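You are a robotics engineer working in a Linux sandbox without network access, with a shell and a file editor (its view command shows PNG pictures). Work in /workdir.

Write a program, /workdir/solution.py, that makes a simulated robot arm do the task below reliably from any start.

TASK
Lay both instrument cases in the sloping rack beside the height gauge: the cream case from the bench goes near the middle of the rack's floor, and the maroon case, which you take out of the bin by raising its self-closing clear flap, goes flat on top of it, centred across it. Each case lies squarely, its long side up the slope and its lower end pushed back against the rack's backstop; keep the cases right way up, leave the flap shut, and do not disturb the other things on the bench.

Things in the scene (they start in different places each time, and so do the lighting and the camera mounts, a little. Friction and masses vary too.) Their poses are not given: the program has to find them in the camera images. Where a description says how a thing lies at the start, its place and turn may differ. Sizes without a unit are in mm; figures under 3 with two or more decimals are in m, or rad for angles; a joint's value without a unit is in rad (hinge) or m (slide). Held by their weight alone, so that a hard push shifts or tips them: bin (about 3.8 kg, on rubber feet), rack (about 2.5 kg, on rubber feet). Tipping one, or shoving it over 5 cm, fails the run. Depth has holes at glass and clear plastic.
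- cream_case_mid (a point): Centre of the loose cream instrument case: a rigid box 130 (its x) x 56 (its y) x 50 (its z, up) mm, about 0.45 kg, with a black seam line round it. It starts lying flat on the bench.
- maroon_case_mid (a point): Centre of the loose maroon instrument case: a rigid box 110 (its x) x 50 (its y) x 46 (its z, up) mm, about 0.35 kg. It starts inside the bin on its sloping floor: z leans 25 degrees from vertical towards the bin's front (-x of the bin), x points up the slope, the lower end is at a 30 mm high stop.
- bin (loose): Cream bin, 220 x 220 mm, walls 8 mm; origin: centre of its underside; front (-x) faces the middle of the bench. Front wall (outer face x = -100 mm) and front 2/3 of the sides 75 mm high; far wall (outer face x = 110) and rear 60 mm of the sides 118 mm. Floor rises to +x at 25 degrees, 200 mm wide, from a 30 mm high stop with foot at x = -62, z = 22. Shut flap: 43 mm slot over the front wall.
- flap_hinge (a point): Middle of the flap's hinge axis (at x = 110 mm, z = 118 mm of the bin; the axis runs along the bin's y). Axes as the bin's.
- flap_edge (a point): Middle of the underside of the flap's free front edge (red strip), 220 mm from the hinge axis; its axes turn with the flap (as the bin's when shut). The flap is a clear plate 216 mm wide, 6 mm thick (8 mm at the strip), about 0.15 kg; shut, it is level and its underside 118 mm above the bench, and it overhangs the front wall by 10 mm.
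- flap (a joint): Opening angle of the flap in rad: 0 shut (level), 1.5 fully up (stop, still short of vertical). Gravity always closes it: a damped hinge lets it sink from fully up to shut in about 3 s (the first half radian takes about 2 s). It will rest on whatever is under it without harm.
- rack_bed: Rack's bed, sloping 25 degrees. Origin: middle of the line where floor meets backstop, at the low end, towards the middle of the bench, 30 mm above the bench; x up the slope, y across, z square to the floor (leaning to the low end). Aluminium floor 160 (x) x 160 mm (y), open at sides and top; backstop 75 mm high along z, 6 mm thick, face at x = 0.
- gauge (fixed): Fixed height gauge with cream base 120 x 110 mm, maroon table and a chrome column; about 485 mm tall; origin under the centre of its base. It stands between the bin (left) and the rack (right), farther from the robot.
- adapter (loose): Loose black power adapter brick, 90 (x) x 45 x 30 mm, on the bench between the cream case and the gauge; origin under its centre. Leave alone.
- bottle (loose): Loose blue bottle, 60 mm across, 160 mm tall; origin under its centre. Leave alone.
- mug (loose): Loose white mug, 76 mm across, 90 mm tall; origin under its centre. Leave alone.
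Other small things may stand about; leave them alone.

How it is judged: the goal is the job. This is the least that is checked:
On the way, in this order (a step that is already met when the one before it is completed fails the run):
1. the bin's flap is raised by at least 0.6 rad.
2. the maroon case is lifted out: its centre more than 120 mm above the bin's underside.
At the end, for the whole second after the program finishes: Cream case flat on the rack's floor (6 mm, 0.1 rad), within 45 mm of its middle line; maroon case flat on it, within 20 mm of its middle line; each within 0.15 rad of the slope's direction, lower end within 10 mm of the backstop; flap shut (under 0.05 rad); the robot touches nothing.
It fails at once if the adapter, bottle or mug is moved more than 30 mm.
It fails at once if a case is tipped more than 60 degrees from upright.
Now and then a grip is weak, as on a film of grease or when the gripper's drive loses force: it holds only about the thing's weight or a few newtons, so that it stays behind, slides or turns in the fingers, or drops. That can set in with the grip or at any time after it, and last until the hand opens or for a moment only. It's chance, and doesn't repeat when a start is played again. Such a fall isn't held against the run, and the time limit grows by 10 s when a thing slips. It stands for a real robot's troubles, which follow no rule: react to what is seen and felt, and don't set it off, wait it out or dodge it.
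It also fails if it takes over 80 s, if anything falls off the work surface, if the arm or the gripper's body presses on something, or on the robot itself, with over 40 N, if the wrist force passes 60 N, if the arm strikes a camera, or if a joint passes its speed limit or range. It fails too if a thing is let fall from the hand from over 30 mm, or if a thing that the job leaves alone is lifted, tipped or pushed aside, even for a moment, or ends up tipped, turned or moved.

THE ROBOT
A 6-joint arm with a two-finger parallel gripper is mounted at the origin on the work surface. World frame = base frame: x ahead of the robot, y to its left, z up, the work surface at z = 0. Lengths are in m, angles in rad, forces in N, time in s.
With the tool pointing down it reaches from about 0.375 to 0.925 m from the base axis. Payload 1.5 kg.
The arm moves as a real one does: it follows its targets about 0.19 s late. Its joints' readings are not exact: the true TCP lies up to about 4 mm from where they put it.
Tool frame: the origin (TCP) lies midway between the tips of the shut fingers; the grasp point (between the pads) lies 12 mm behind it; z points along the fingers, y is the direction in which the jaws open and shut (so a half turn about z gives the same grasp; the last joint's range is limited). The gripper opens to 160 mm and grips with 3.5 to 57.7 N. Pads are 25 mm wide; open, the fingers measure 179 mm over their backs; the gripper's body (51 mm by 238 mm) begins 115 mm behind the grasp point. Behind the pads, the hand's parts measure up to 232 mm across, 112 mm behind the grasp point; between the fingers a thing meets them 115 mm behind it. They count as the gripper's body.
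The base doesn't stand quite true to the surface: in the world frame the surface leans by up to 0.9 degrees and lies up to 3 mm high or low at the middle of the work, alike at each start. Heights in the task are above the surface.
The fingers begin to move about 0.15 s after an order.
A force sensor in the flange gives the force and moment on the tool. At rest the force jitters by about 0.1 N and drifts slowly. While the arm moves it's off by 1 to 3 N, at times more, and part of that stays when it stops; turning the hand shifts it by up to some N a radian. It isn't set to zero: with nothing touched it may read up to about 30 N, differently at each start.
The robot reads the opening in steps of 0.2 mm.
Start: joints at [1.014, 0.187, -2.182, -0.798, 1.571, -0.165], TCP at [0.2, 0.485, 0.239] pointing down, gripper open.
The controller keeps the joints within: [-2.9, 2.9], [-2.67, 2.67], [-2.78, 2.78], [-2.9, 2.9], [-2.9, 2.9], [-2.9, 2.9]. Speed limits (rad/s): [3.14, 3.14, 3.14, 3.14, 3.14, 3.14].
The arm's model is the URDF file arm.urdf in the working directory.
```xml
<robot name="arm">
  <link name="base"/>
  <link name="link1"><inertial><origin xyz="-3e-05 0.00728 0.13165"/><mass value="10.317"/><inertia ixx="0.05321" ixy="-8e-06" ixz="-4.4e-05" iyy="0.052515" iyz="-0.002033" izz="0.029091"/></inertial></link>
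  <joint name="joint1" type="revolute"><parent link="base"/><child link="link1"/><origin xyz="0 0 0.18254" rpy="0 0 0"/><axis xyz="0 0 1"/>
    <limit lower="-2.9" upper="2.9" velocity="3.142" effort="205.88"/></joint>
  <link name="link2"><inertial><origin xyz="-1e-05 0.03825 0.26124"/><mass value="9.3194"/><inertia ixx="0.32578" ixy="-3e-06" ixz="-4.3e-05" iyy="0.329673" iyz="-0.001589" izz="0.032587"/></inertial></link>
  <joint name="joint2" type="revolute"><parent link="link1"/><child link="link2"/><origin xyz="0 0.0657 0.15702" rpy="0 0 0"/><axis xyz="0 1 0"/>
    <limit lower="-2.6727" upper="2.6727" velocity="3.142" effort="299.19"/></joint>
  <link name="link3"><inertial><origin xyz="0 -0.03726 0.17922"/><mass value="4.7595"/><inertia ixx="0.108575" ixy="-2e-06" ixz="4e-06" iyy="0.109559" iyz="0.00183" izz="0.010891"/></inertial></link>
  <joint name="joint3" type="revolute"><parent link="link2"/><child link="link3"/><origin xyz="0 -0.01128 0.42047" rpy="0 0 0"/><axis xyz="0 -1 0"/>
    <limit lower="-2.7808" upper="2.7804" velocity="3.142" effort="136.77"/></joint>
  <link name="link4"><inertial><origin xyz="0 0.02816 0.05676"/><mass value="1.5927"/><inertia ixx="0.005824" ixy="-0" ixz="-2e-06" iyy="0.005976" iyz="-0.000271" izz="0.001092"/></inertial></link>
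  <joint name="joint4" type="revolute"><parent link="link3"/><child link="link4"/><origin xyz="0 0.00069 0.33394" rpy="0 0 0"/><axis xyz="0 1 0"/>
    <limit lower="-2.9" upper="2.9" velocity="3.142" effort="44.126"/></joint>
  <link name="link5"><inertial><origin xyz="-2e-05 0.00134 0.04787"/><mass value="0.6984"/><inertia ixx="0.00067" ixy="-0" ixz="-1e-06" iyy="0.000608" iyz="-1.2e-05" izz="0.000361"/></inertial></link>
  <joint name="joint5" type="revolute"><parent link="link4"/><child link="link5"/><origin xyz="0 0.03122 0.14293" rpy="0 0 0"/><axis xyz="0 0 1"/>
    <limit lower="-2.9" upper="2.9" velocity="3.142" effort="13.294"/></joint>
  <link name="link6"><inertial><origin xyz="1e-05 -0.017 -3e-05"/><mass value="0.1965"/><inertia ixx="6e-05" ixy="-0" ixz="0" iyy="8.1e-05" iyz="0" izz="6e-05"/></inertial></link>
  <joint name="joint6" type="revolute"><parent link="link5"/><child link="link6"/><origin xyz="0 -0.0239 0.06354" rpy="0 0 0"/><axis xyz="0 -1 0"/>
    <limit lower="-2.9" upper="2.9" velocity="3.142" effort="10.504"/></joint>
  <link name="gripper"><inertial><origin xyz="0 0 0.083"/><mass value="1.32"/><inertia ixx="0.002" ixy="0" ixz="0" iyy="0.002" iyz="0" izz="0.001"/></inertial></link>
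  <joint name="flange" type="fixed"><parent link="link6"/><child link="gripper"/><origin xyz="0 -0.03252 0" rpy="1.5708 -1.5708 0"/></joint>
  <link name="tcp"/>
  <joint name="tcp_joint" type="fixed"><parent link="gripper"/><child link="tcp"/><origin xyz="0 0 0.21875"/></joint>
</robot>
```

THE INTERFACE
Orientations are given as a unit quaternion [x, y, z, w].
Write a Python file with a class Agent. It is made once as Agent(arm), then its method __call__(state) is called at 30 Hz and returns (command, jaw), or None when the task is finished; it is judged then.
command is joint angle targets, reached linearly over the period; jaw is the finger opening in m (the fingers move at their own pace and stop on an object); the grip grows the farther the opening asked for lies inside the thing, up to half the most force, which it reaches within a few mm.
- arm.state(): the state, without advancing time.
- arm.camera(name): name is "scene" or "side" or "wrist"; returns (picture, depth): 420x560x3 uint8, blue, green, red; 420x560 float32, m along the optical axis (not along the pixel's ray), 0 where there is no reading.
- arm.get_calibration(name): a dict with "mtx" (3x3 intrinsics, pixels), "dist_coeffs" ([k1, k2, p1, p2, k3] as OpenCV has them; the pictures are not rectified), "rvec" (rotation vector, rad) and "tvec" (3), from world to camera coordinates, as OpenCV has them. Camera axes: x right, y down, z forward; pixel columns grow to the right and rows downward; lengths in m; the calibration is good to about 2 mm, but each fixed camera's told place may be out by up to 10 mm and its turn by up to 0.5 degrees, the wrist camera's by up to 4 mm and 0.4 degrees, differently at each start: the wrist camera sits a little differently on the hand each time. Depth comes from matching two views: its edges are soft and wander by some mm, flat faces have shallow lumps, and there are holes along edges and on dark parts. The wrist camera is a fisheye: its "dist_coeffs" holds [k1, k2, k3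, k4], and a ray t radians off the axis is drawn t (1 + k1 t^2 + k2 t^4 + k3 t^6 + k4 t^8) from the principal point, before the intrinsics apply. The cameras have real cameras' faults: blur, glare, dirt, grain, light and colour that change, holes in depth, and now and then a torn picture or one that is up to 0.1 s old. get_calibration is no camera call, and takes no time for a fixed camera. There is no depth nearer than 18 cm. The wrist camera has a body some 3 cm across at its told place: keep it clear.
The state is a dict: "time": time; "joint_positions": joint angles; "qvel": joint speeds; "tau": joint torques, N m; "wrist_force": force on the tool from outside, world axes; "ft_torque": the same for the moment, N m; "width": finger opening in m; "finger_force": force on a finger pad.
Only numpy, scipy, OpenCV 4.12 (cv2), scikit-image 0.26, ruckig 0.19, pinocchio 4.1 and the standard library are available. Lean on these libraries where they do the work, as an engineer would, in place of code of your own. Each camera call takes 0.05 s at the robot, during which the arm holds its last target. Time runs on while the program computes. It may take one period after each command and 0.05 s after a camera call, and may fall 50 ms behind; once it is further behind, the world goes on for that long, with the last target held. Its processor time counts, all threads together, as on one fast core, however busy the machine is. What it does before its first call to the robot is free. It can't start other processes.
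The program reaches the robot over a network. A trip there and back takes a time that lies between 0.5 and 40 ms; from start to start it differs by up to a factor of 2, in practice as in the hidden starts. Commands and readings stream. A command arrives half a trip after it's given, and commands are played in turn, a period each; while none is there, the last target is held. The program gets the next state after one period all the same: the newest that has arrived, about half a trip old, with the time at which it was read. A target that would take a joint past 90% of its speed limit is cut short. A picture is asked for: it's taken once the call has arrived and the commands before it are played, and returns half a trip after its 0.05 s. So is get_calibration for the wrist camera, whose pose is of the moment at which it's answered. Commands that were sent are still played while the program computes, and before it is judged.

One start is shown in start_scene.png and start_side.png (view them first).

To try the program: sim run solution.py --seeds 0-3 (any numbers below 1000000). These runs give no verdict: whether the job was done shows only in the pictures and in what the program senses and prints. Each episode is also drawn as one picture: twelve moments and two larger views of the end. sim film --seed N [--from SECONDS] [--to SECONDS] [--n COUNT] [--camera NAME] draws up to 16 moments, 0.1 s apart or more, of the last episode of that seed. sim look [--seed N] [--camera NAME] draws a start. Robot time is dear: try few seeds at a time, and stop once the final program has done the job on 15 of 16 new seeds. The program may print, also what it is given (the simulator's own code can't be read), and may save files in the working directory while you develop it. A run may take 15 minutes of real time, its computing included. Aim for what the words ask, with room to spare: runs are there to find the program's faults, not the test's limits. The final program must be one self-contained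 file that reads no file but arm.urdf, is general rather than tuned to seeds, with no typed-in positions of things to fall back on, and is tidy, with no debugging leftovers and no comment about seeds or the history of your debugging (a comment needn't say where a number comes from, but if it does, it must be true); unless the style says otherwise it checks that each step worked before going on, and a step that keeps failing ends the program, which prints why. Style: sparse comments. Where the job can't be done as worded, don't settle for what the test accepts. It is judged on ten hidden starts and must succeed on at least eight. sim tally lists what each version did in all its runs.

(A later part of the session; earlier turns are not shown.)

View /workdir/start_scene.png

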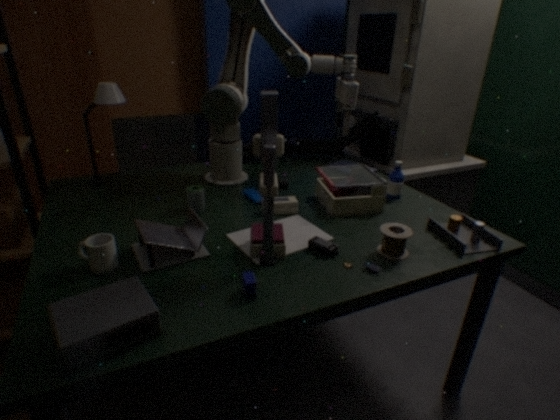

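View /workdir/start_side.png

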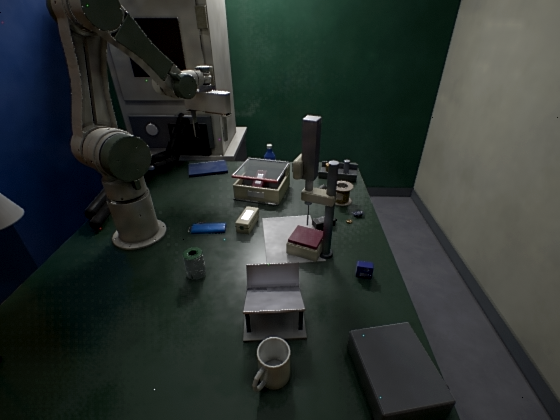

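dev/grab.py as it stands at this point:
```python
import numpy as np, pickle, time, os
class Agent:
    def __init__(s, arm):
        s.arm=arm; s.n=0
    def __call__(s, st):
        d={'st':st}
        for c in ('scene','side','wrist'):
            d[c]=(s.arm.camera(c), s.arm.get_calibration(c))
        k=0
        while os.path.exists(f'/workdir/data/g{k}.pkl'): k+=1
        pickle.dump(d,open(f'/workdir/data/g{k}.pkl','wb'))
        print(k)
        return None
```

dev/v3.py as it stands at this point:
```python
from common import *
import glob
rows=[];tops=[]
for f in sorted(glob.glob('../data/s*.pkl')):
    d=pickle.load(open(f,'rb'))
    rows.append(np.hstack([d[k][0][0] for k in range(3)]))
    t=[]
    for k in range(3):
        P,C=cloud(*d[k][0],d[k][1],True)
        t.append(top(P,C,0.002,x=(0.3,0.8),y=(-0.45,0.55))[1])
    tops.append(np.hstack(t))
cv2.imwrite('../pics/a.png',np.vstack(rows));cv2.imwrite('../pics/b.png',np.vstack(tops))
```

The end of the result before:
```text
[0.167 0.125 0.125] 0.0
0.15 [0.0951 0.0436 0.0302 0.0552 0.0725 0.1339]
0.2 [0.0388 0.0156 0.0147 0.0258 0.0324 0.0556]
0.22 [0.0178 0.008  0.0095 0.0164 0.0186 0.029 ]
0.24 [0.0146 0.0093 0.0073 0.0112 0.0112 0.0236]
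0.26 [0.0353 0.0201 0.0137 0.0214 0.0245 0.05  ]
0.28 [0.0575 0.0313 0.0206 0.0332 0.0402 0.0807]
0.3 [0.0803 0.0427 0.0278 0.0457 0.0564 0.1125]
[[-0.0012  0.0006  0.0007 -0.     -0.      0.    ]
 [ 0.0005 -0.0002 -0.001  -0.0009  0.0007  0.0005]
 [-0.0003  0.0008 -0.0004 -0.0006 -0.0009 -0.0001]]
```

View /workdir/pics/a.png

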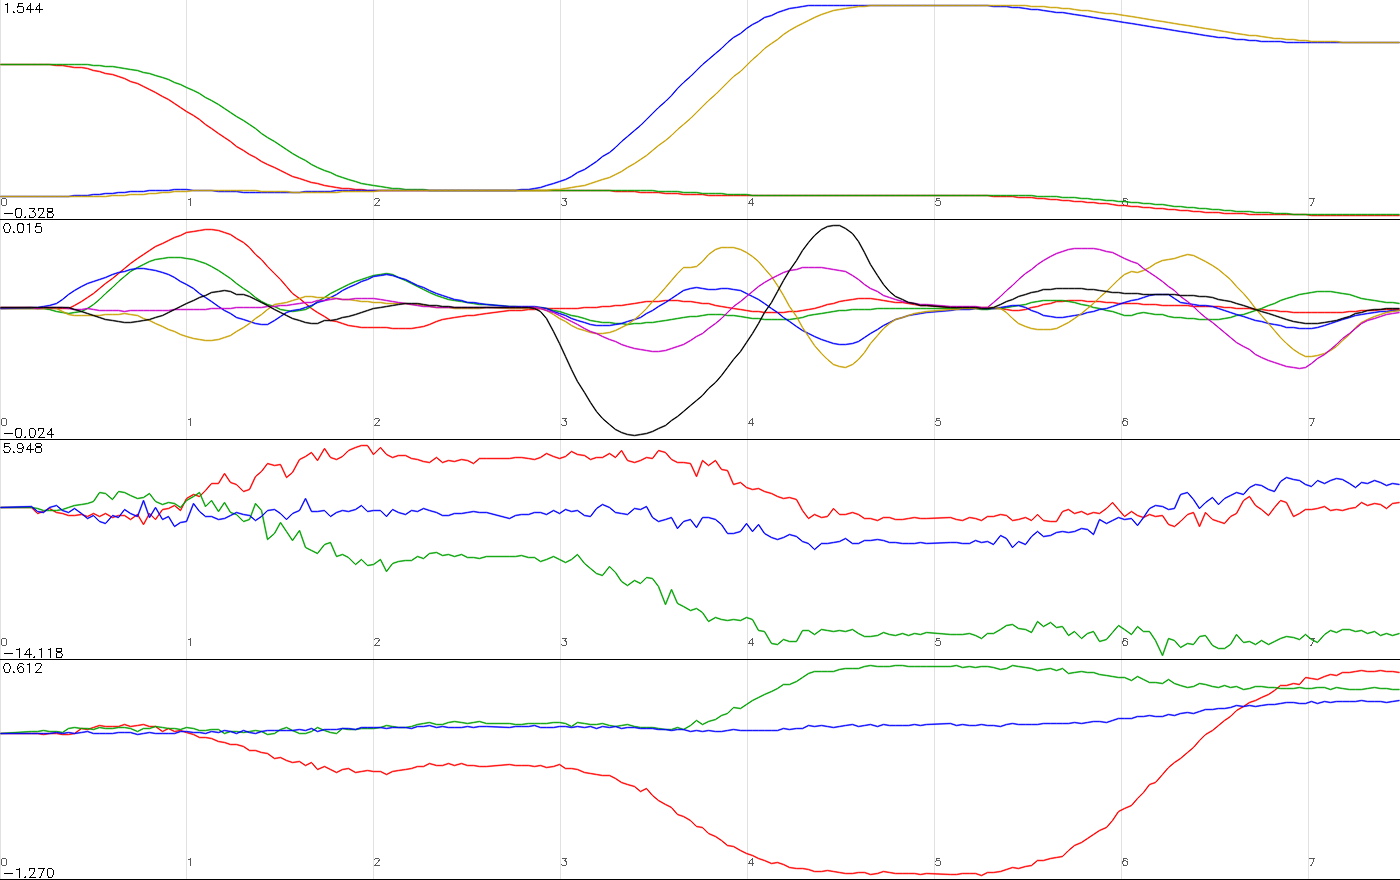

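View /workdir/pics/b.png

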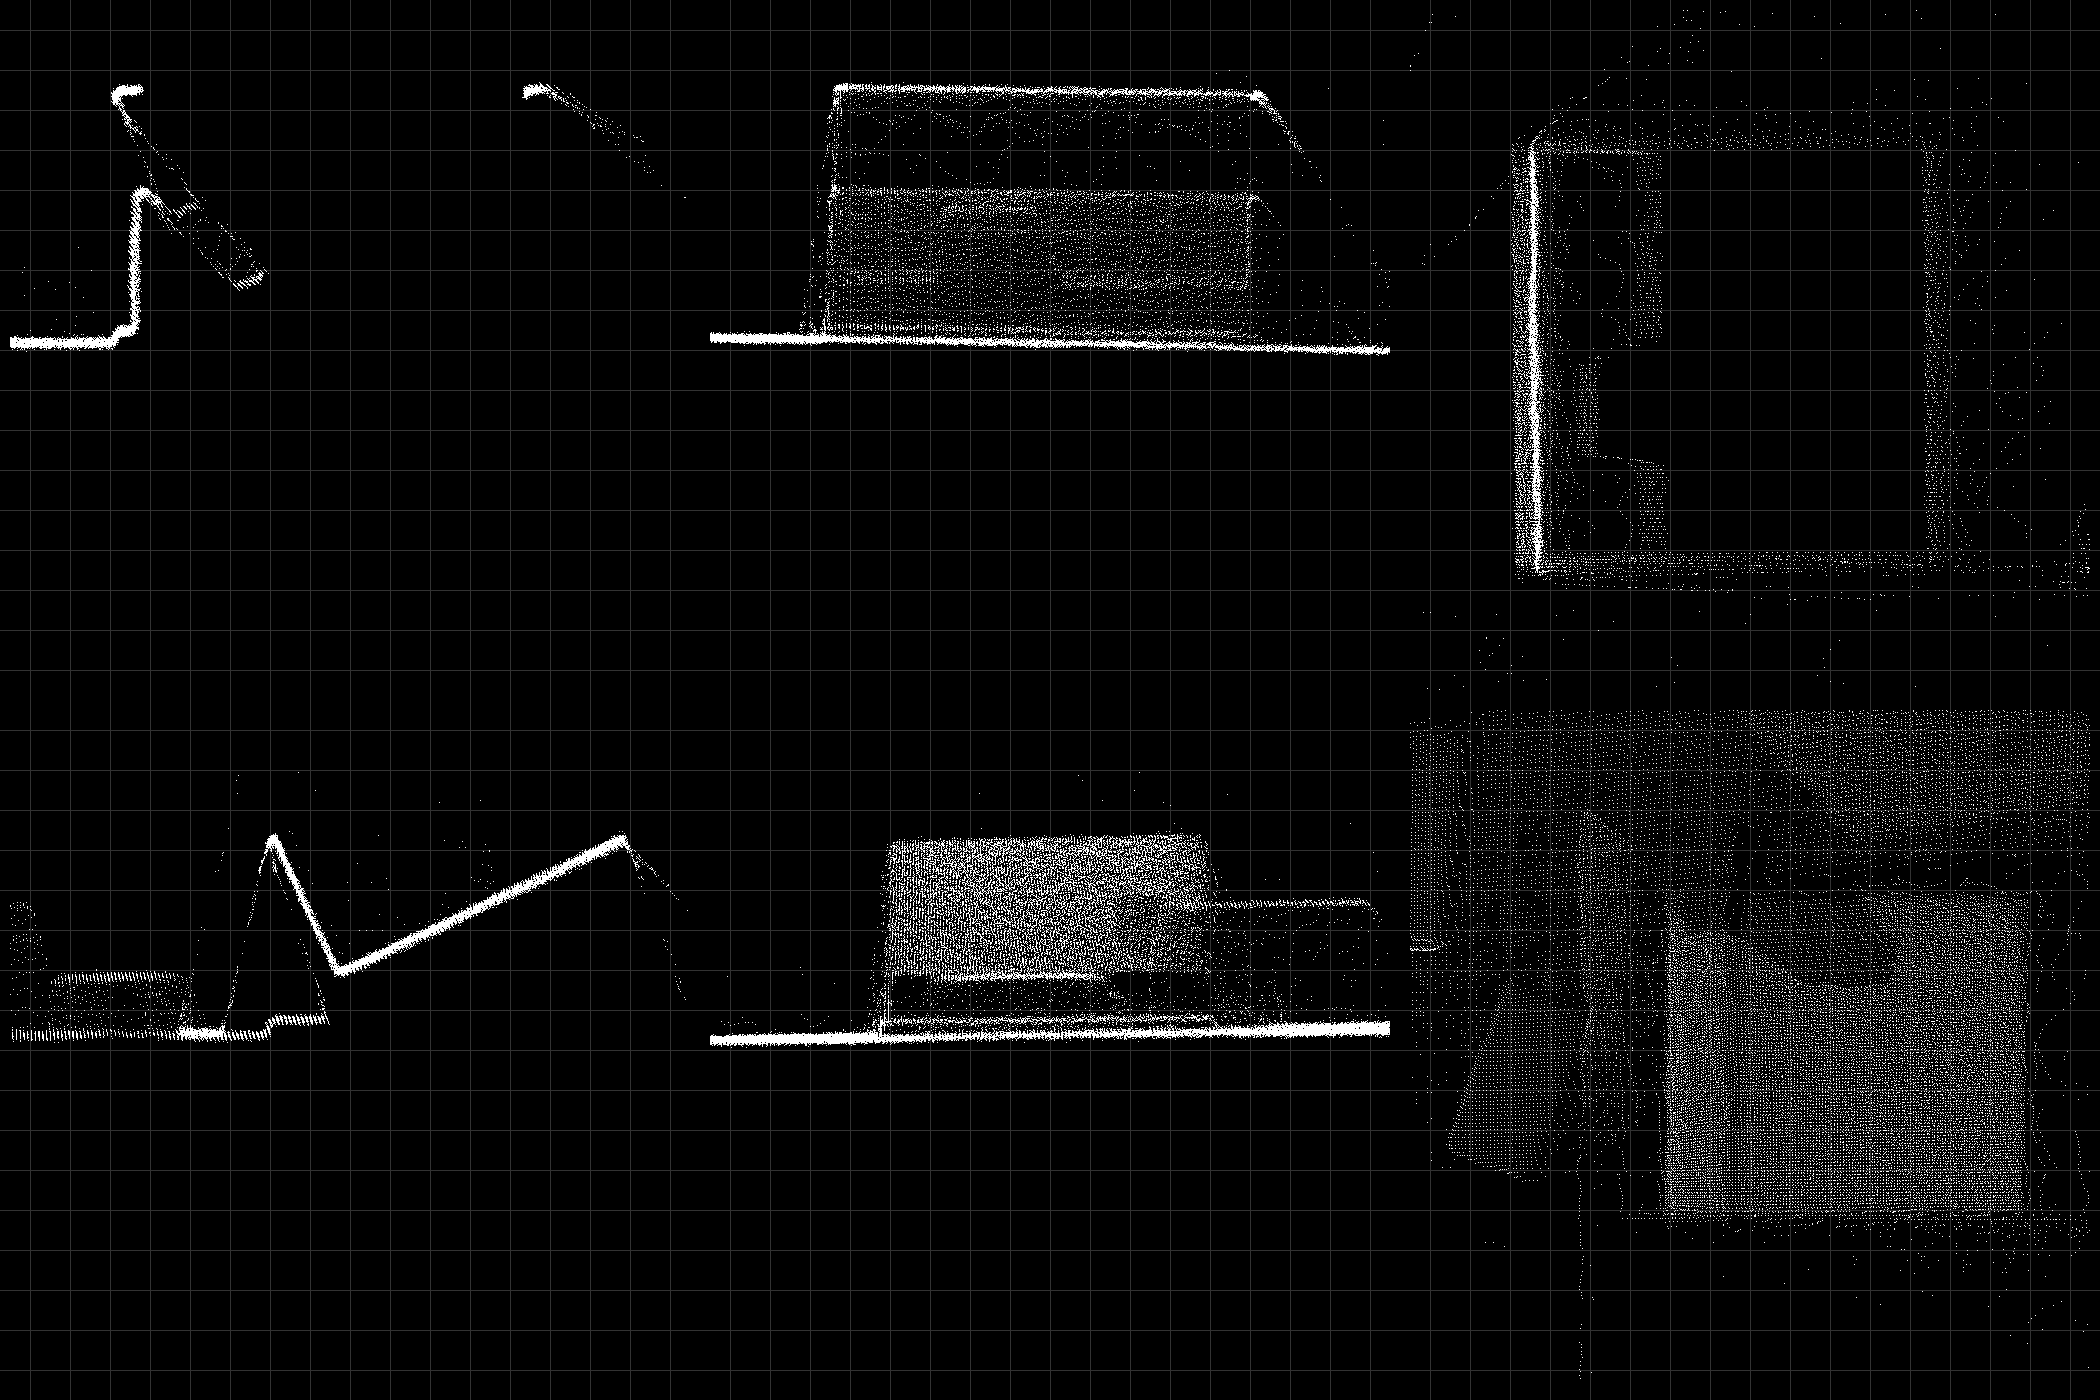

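```bash
cd /workdir; cat > dev/grab.py <<'E'
import numpy as np, pickle
class Agent:
    def __init__(s, arm):
        s.arm=arm
    def __call__(s, st):
        d={'st':st}
        for c in ('scene','side'):
            d[c]=(s.arm.camera(c), s.arm.get_calibration(c))
        k=int(abs(d['side'][1]['tvec'][0])*1e6)
        pickle.dump(d,open(f'/workdir/data/f{k}.pkl','wb'))
        print(k)
        return None
E
sim run dev/grab.py --seeds 6-25 | grep -v -e peaks -e printed | paste - - | awk '{print $2,$4,$NF}' | tr '\n' ';'
cat > dev/p1.py <<'E'
"""Lays the cream case, then the maroon case from the bin, in the sloping rack."""
import itertools
import os
from collections import namedtuple

import cv2
import numpy as np
import pinocchio as pin
from scipy import ndimage
from scipy.optimize import least_squares
from scipy.spatial.transform import Rotation, Slerp

cv2.setNumThreads(1)

DT = 1 / 30
SLOPE = np.radians(25)
UP = np.array([0.0, 0.0, 1.0])


def boxes(*rows):
    """Boxes given as (x0, x1, y0, y1, z0, z1) in mm, as an array [box, low/high, axis] in m."""
    return np.array(rows, float).reshape(-1, 3, 2).transpose(0, 2, 1) / 1000


def frame(position=(0, 0, 0), yaw=0.0, pitch=0.0, roll=0.0):
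    pose = np.eye(4)
    pose[:3, :3] = Rotation.from_euler("ZYX", [yaw, pitch, roll]).as_matrix()
    pose[:3, 3] = position
    return pose


def shifted(pose, offset):
    moved = pose.copy()
    moved[:3, 3] += offset
    return moved


def to_world(pose, points):
    return points @ pose[:3, :3].T + pose[:3, 3]


def to_local(pose, points):
    return (points - pose[:3, 3]) @ pose[:3, :3]


def heading(pose):
    return np.arctan2(pose[1, 0], pose[0, 0])


def distance(solid, points):
    """Signed distance of each point from a set of boxes."""
    over = np.abs(points[:, None] - solid.mean(1)) - (solid[:, 1] - solid[:, 0]) / 2
    return (np.linalg.norm(np.maximum(over, 0), axis=2) + np.minimum(over.max(2), 0)).min(1)


def fill(solid, step):
    """Points spread evenly through a set of boxes."""
    points = []
    for low, high in solid:
        counts = np.ceil((high - low) / step).astype(int)
        points.append(low + (np.indices(counts).reshape(3, -1).T + 0.5) / counts * (high - low))
    return np.vstack(points)


def thin(points, cell, least=1):
    """One point for each cell that holds at least `least` of them."""
    keys = np.floor(points / cell).astype(np.int64) @ [1 << 40, 1 << 20, 1]
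    _, first, counts = np.unique(keys, return_index=True, return_counts=True)
    return points[first[counts >= least]]


Case = namedtuple("Case", "name size")
CREAM = Case("cream case", np.array([0.130, 0.056, 0.050]))
MAROON = Case("maroon case", np.array([0.110, 0.050, 0.046]))

# `stance` is the model's frame when it stands at the origin; `facing` is the rough heading of its x.
Fixture = namedtuple("Fixture", "name solid void stance facing")
FLAP_RIM = boxes((-110, -96, -108, 108, 118, 126), (96, 110, -108, 108, 118, 126),
                 (-96, 96, -108, -100, 118, 125), (-96, 96, 100, 108, 118, 125))
BIN_WALLS = boxes((-100, -92, -108, 108, 15, 75), (102, 110, -108, 108, 15, 118),
                  (-92, 102, -108, -100, 15, 75), (-92, 102, 100, 108, 15, 75),
                  (50, 102, -108, -100, 75, 118), (50, 102, 100, 108, 75, 118))
BIN = Fixture("bin", np.vstack([FLAP_RIM, BIN_WALLS]), boxes((-104, -98, -80, 80, 94, 100)),
              frame(), np.pi / 2)
RACK = Fixture("rack", boxes((0, 160, -80, 80, -6, 0), (-6, 0, -80, 80, 0, 75)),
               boxes((40, 160, -80, 80, 25, 30)), frame((0, 0, 0.030), pitch=-SLOPE), -np.pi / 2)
HINGE = np.array([0.110, 0.0, 0.118])


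def pixel_rays(calibration, shape, fisheye):
    """The ray through each pixel, scaled to unit depth."""
    pixels = np.indices(shape)[::-1].reshape(2, -1).T.astype(np.float32)[:, None]
    undistort = cv2.fisheye.undistortPoints if fisheye else cv2.undistortPoints
    flat = undistort(pixels, np.asarray(calibration["mtx"], float), np.asarray(calibration["dist_coeffs"], float))
    return np.dstack([flat.reshape(*shape, 2), np.ones(shape)]).astype(np.float32)


class View:
    """A depth picture as world points with normals; smeared edge pixels are left out."""

    def __init__(self, picture, depth, calibration, rays):
        turn = cv2.Rodrigues(np.asarray(calibration["rvec"], float))[0]
        self.eye = -turn.T @ np.ravel(calibration["tvec"])
        self.picture = picture
        depth = np.where(depth > 0, depth, cv2.medianBlur(depth, 3))
        sight = cv2.transform(rays * depth[..., None], turn.T)
        self.grid = sight + self.eye.astype(np.float32)
        normals = np.cross(cv2.Sobel(sight, -1, 0, 1), cv2.Sobel(sight, -1, 1, 0))
        self.normals = normals / (np.linalg.norm(normals, axis=2, keepdims=True) + 1e-12)
        reach = np.linalg.norm(sight, axis=2)
        whole = cv2.erode((depth > 0).view(np.uint8), np.ones((3, 3), np.uint8)) > 0
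        self.valid = whole & (-np.einsum("ijk,ijk->ij", self.normals, sight) > 0.25 * reach)
        self.valid &= (self.grid[..., 2] > -0.04) & (reach < 2.0)
        self.points = self.grid[self.valid]


def fit_plane(points):
    """Centre and axes of the best plane through points; the last axis is its normal, upward."""
    centre = points.mean(0)
    axes = np.linalg.eigh(np.cov(points.T))[1][:, ::-1]
    normal = axes[:, 2] * np.sign(axes[2, 2])
    pose = np.eye(4)
    pose[:3] = np.c_[axes[:, 0], np.cross(normal, axes[:, 0]), normal, centre]
    return pose


def bench_frame(view):
    """The frame that lies in the bench's surface, under the world's origin."""
    points = view.points[::13].astype(float)
    points = points[(np.abs(points[:, 2]) < 0.035) & (np.linalg.norm(points[:, :2] - (0.55, 0), axis=1) < 0.45)]
    terms = np.c_[points[:, :2], np.ones(len(points))]
    a, b, c = least_squares(lambda k: terms @ k - points[:, 2], [0, 0, np.median(points[:, 2])],
                            jac=lambda k: terms, loss="cauchy", f_scale=0.002).x
    return frame((0, 0, c), pitch=-a, roll=b)


def search(fixture, points, cell=0.01):
    """Best pose of a fixture among points in the bench's frame, to within a cell, and its score."""
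    low, shape, margin = np.array([0.1, -0.8, 0.0]), np.array([100, 160, 16]), 20
    cells = np.round((points - low) / cell).astype(int)
    cells = cells[((cells >= (0, 0, 2)) & (cells < shape)).all(1)]
    empty = np.ones(shape, bool)
    empty[tuple(cells.T)] = False
    near = np.exp(-0.5 * ndimage.distance_transform_edt(empty) ** 2).astype(np.float32).transpose(2, 0, 1).copy()
    solid, void = fill(fixture.solid, 0.025), fill(fixture.void, 0.025)
    weights = np.r_[np.full(len(solid), 1 / len(solid)), np.full(len(void), -0.3 / len(void))]
    nx, ny = shape[:2] - 2 * margin
    best = (-np.inf, None)
    for yaw in fixture.facing + np.radians(np.arange(-60, 61, 5)):
        stance = frame(yaw=yaw) @ fixture.stance
        offsets = np.round(to_world(stance, np.vstack([solid, void])) / cell).astype(int) + (margin, margin, 0)
        score = np.zeros((nx, ny), np.float32)
        for (i, j, k), weight in zip(offsets, weights.astype(np.float32)):
            score += weight * near[k, i:i + nx, j:j + ny]
        i, j = np.unravel_index(score.argmax(), score.shape)
        if score[i, j] > best[0]:
            best = (score[i, j], shifted(stance, low + cell * np.array([i + margin, j + margin, 0])))
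    return best[1], best[0]


def refine(solid, pose, view):
    """Fit a box model to a view, matching each point to the faces that point its way."""
    nearby = view.valid & (np.abs(view.grid - pose[:3, 3].astype(np.float32)).max(2) < 0.22)
    points, normals = view.grid[nearby], view.normals[nearby]
    stride = len(points) // 6000 + 1
    points, normals = points[::stride], normals[::stride]
    for gate in (0.02, 0.008):
        local = to_local(pose, points)
        close = np.flatnonzero(distance(solid, local) < gate)
        if len(close) < 60:
            return None
        close = close[::len(close) // 500 + 1]
        local, facing = local[close], normals[close] @ pose[:3, :3]
        rows, axis = np.arange(len(close)), np.abs(facing).argmax(1)
        faces = solid[:, (facing[rows, axis] > 0).astype(int), axis]

        def misfit(step):
            moved = to_local(frame(step[:3], *step[3:]), local)
            foot = np.clip(moved, solid[:, :1], solid[:, 1:])
            foot[:, rows, axis] = faces
            gaps = moved - foot
            return np.r_[gaps[(gaps ** 2).sum(2).argmin(0), rows].ravel(), 0.05 * step[:3], 0.02 * step[3:]]

        step = least_squares(misfit, np.zeros(6), loss="cauchy", f_scale=gate / 4,
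                             x_scale=[1, 1, 1, 10, 10, 10], max_nfev=12, ftol=1e-3).x
        pose = pose @ frame(step[:3], *step[3:])
    return pose


def coverage(solid, pose, view, tolerance=0.008):
    """The share of a thin model that has seen points close to it."""
    local = to_local(pose, view.points)
    local = local[((local > solid[:, 0].min(0) - tolerance) & (local < solid[:, 1].max(0) + tolerance)).all(1)]
    if not len(local):
        return 0.0
    return np.mean(KDTree(local).query(fill(solid, 0.015))[0] < tolerance)


def find_case(case, view, bench):
    """Pose of the case's centre, from the flat patch that best matches its top face, or None."""
    height = cv2.transform(view.grid, np.linalg.inv(bench)[2:3])
    smooth = cv2.blur(view.normals, (3, 3))
    flat = view.valid & (height > 0.025) & (height < 0.2) & (smooth[..., 2] > 0.55)
    flat &= np.linalg.norm(smooth, axis=2) > 0.96
    labels, _ = ndimage.label(flat)
    best = (np.inf, None)
    for label, window in enumerate(ndimage.find_objects(labels), 1):
        if (labels[window] == label).sum() < 150:
            continue
        window = tuple(slice(max(side.start - 12, 0), side.stop + 12) for side in window)
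        seed, grid = labels[window] == label, view.grid[window].astype(float)
        top = fit_plane(grid[seed])
        for _ in range(2):
            level = np.abs(to_local(top, grid)[..., 2]) < 0.0035
            parts, _ = ndimage.label(ndimage.binary_opening(level, np.ones((2, 2))))
            patch = np.isin(parts, np.unique(parts[seed & (parts > 0)]))
            if (patch & seed).sum() < 100:
                break
            top = fit_plane(grid[patch & seed])
        else:
            centre, sides, angle = cv2.minAreaRect(to_local(top, grid[patch])[:, :2].astype(np.float32))
            pose = top @ frame((*centre, -case.size[2] / 2), np.radians(angle + 90 * (sides[0] < sides[1])))
            error = np.abs(np.sort(sides)[::-1] - case.size[:2]).max()
            blue, green, red = np.percentile(view.picture[window][patch] / (view.picture[window][patch].sum(1, keepdims=True) + 1.0), 75, axis=0)
            lowest = to_local(bench, to_world(pose, corners(case)))[:, 2].min()
            if DEBUG and error<0.03: print('   cand',case.name,pose[:3,3].round(3),np.round(sides,4),round(red,2),round(lowest,3),patch.sum())
            if error < min(best[0], 0.012) and lowest > -0.008:
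                best = (error, pose)
    return best[1]


def corners(case):
    return np.array(list(itertools.product((-0.5, 0.5), repeat=3))) * case.size
from scipy.spatial import KDTree
DEBUG=True
E
cat > dev/t1.py <<'E'
from p1 import *
import glob,pickle,time
np.set_printoptions(precision=4,suppress=True,linewidth=200)
def mk(e,fish): 
    (im,dep),cal=e; return View(im,dep,cal,pixel_rays(cal,dep.shape,fish))
def show(T): return 'None' if T is None else str(np.r_[T[:3,3]*1000,np.degrees(Rotation.from_matrix(T[:3,:3]).as_euler('ZYX'))].round(1))
if __name__=='__main__':
  for f in sorted(glob.glob('../data/s*.pkl')):
    d=pickle.load(open(f,'rb'));print(f)
    t=time.process_time();V={k:mk(d[k],k in(0,1,2)) for k in('scene','side',0,1,2)};print('views',time.process_time()-t)
    t=time.process_time();B={k:bench_frame(V[k]) for k in V};print('bench',time.process_time()-t)
    for k in B:print('  b',k,show(B[k]))
    pts=np.vstack([to_local(B[k],V[k].points) for k in('scene','side')])
    for fx in(BIN,RACK):
        t=time.process_time();T,s=search(fx,pts);print(fx.name,show(T),s,time.process_time()-t)
        T2,s=search(fx,to_local(B[0],V[0].points));print(fx.name,show(T2),s)
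        for k in V:
            t=time.process_time();R=refine(fx.solid,B[k]@T,V[k]);dt=time.process_time()-t
            print('  ',k,show(R),round(dt,3),None if R is None else coverage(FLAP_RIM if fx is BIN else fx.solid,R,V[k]))
    for k in (0,1):
        t=time.process_time();print(show(find_case(CREAM,V[k],B[k])),time.process_time()-t)
E
cd dev; OMP_NUM_THREADS=1 python3 t1.py
```

```text
6: (1.45 567553;7: (1.44 551603;8: (1.44 576068;9: (1.43 580597;10: (1.43 580860;11: (1.44 551960;12: (1.43 571916;13: (1.45 571380;14: (1.43 572231;15: (1.43 588475;16: (1.42 555185;17: (1.45 572147;18: (1.44 579907;19: (1.43 557120;20: (1.42 556511;21: (1.42 570607;22: (1.43 565569;23: (1.44 539425;24: (1.42 573140;25: (1.43 591394;run  run;../data/s56885.pkl
views 0.14413406
bench 0.012913819999999965
  b scene [  0.    0.  -10.5   0.   -0.6  -0.7]
  b side [  0.    0.  -12.3  -0.   -0.7  -1.1]
  b 0 [ 0.   0.  -1.   0.  -0.8 -0.2]
  b 1 [ 0.   0.  -3.8  0.  -1.1 -0.3]
  b 2 [ 0.   0.  -4.5  0.  -1.2 -0.3]
bin [430. 360.   0.  85.   0.   0.] 0.41310045 0.03860785
bin [410. 160.   0.  85.   0.   0.] 0.3649558
   scene [418.2 359.  -17.1  83.4   1.    0.1] 0.028 0.08928571428571429
   side [430.2 357.8 -27.4  83.1   5.1  -1.4] 0.027 0.03571428571428571
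   0 [422.5 365.3   4.   83.8   0.   -1. ] 0.029 0.8928571428571429
   1 [424.8 363.8   2.9  83.6   0.1  -1.3] 0.031 0.8035714285714286
   2 None 0.009 None
rack [ 560. -130.   30.  -95.  -25.    0.] 0.9262591 0.030756899999999976
rack [ 560. -130.   30.  -95.  -25.    0.] 0.81240535
   scene [ 544.  -137.6   26.4  -90.5  -26.2    0.2] 0.018 0.9090909090909091
   side [ 556.7 -135.6   27.1  -90.5  -26.3    2. ] 0.019 0.9772727272727273
   0 [ 551.9 -134.5   37.3  -88.8  -25.2   -0.1] 0.025 0.7954545454545454
   1 None 0.011 None
   2 [ 558.6 -134.    38.4  -91.2  -25.3    1.5] 0.019 0.8977272727272727
   cand cream case [0.494 0.088 0.031] [0.128  0.0528] 0.36 0.0 2205
[ 493.9   87.6   30.8 -165.5    0.6    0.4] 0.017276110000000067
None 0.014216070000000025
../data/s57584.pkl
views 0.13835155
bench 0.010951740000000099
  b scene [ 0.   0.  -4.1  0.  -0.5 -0.2]
  b side [  0.    0.  -11.5   0.   -0.4  -0.7]
  b 0 [ 0.   0.  -2.5 -0.  -0.8 -0.3]
  b 1 [ 0.   0.  -4.   0.  -1.1 -0.3]
  b 2 [ 0.   0.  -5.5  0.  -1.1 -0.3]
bin [600. 230.   0.  95.   0.   0.] 0.45383334 0.037573639999999964
bin [ 720. -150.    0.   55.    0.    0.] 0.23050077
   scene [599.7 227.6  -8.3  93.8   1.   -1.8] 0.026 0.14285714285714285
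   side [597.  234.2 -17.7  93.8   2.7  -1.3] 0.028 0.17857142857142858
   0 [594.7 240.    5.4  93.4   0.2  -0.7] 0.029 0.9642857142857143
   1 [600.1 237.1   6.7  93.1   0.3  -0.9] 0.035 0.7857142857142857
   2 None 0.009 None
rack [ 560. -160.   30.  -90.  -25.   -0.] 0.96527475 0.030472110000000052
rack [ 550. -150.   30.  -85.  -25.   -0.] 0.8188823
   scene [ 549.6 -163.7   27.9  -84.9  -26.2    1.1] 0.017 0.7670454545454546
   side [ 545.5 -159.7   23.2  -84.6  -25.9   -0.6] 0.019 0.9772727272727273
   0 [ 550.7 -152.9   35.6  -85.4  -25.3    1.3] 0.022 0.7613636363636364
   1 None 0.011 None
   2 [ 557.8 -155.4   36.3  -84.5  -25.5    1.3] 0.019 0.8977272727272727
   cand cream case [ 0.518 -0.043  0.03 ] [0.1268 0.0544] 0.35 -0.0 2073
[ 517.8  -43.2   30.4 -162.     0.4    0.5] 0.018321779999999954
None 0.01135186999999993
../data/s57745.pkl
views 0.13283270999999996
bench 0.01108454999999986
  b scene [ 0.   0.  18.7  0.  -0.2 -0.2]
  b side [ 0.   0.   1.7  0.  -0.1 -0.4]
  b 0 [ 0.   0.  -3.1  0.  -0.8 -0. ]
  b 1 [ 0.   0.  -5.4  0.  -1.3 -0.3]
  b 2 [ 0.   0.  -7.9  0.  -1.3 -0.3]
bin [520. 290.   0.  70.   0.   0.] 0.4241614 0.03805960999999991
bin [440. 110.   0.  70.   0.   0.] 0.29438466
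   scene [517.8 295.9   5.6  69.1   2.4  -3.3] 0.027 0.10714285714285714
   side [508.4 296.4  -9.   69.5   3.   -1.4] 0.029 0.23214285714285715
   0 [507.9 305.4   4.7  69.3  -0.4  -0.8] 0.032 0.9821428571428571
   1 [518.6 304.2   4.8  69.1  -0.3  -1.6] 0.037 0.8214285714285714
   2 None 0.009 None
rack [ 510. -280.   30.  -75.  -25.    0.] 0.9385473 0.03143373000000005
rack [ 500. -280.   30.  -75.  -25.    0.] 0.7629032
   scene [ 502.1 -285.4   52.1  -77.3  -26.3   -2. ] 0.018 0.8465909090909091
   side [ 506.3 -284.2   35.1  -75.3  -25.1    0. ] 0.019 0.9943181818181818
   0 [ 504.5 -281.5   34.1  -77.2  -25.1    1.5] 0.021 0.7102272727272727
   1 None 0.01 None
   2 [ 512.4 -280.3   36.4  -75.8  -25.5    1.3] 0.019 0.8125
   cand cream case [ 0.49  -0.071  0.029] [0.1286 0.0545] 0.33 0.0 2004
[490.5 -70.8  29.2 114.5   0.4  -0.8] 0.014943489999999837
None 0.011735400000000062
../data/s59281.pkl
views 0.13438249000000013
bench 0.012678109999999965
  b scene [ 0.   0.  -5.9  0.  -0.6 -0.2]
  b side [ 0.   0.  -5.8  0.  -0.9 -0.4]
  b 0 [ 0.   0.  -3.9  0.  -0.9 -0.5]
  b 1 [ 0.   0.  -0.9  0.  -0.7 -0.4]
  b 2 [ 0.   0.  -6.3  0.  -1.  -0.4]
bin [500. 380.   0.  75.   0.   0.] 0.39389673 0.03779423999999976
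bin [420. 190.   0.  70.   0.   0.] 0.34723368
   scene [486.3 386.  -11.4  72.6   1.2   0.7] 0.029 0.10714285714285714
   side [500.8 382.7  -9.3  71.    2.   -1.7] 0.027 0.26785714285714285
   0 [490.6 381.    0.7  70.9   0.   -1.1] 0.034 0.8571428571428571
   1 [493.3 385.    2.2  70.9   0.5  -0.9] 0.033 0.7321428571428571
   2 None 0.009 None
rack [ 460. -320.   30.  -90.  -25.   -0.] 0.9533398 0.030995859999999986
rack [ 440. -320.   30.  -90.  -25.   -0.] 0.8697826
   scene [ 433.4 -314.5   30.7  -92.1  -25.    -0.5] 0.018 0.8125
   side [ 452.3 -315.8   32.9  -93.2  -25.4    1.9] 0.019 1.0
   0 [ 442.2 -320.1   36.3  -94.4  -25.3    1. ] 0.021 0.8409090909090909
   1 None 0.01 None
   2 [ 449.4 -316.    33.8  -95.4  -25.4    1.9] 0.02 0.7954545454545454
   cand cream case [0.438 0.11  0.027] [0.0543 0.1273] 0.36 -0.0 2092
[438.4 110.1  27.1 -39.1  -1.1   0.6] 0.014567659999999982
   cand cream case [0.437 0.118 0.029] [0.0543 0.1178] 0.36 -0.001 2570
None 0.012120400000000142
```

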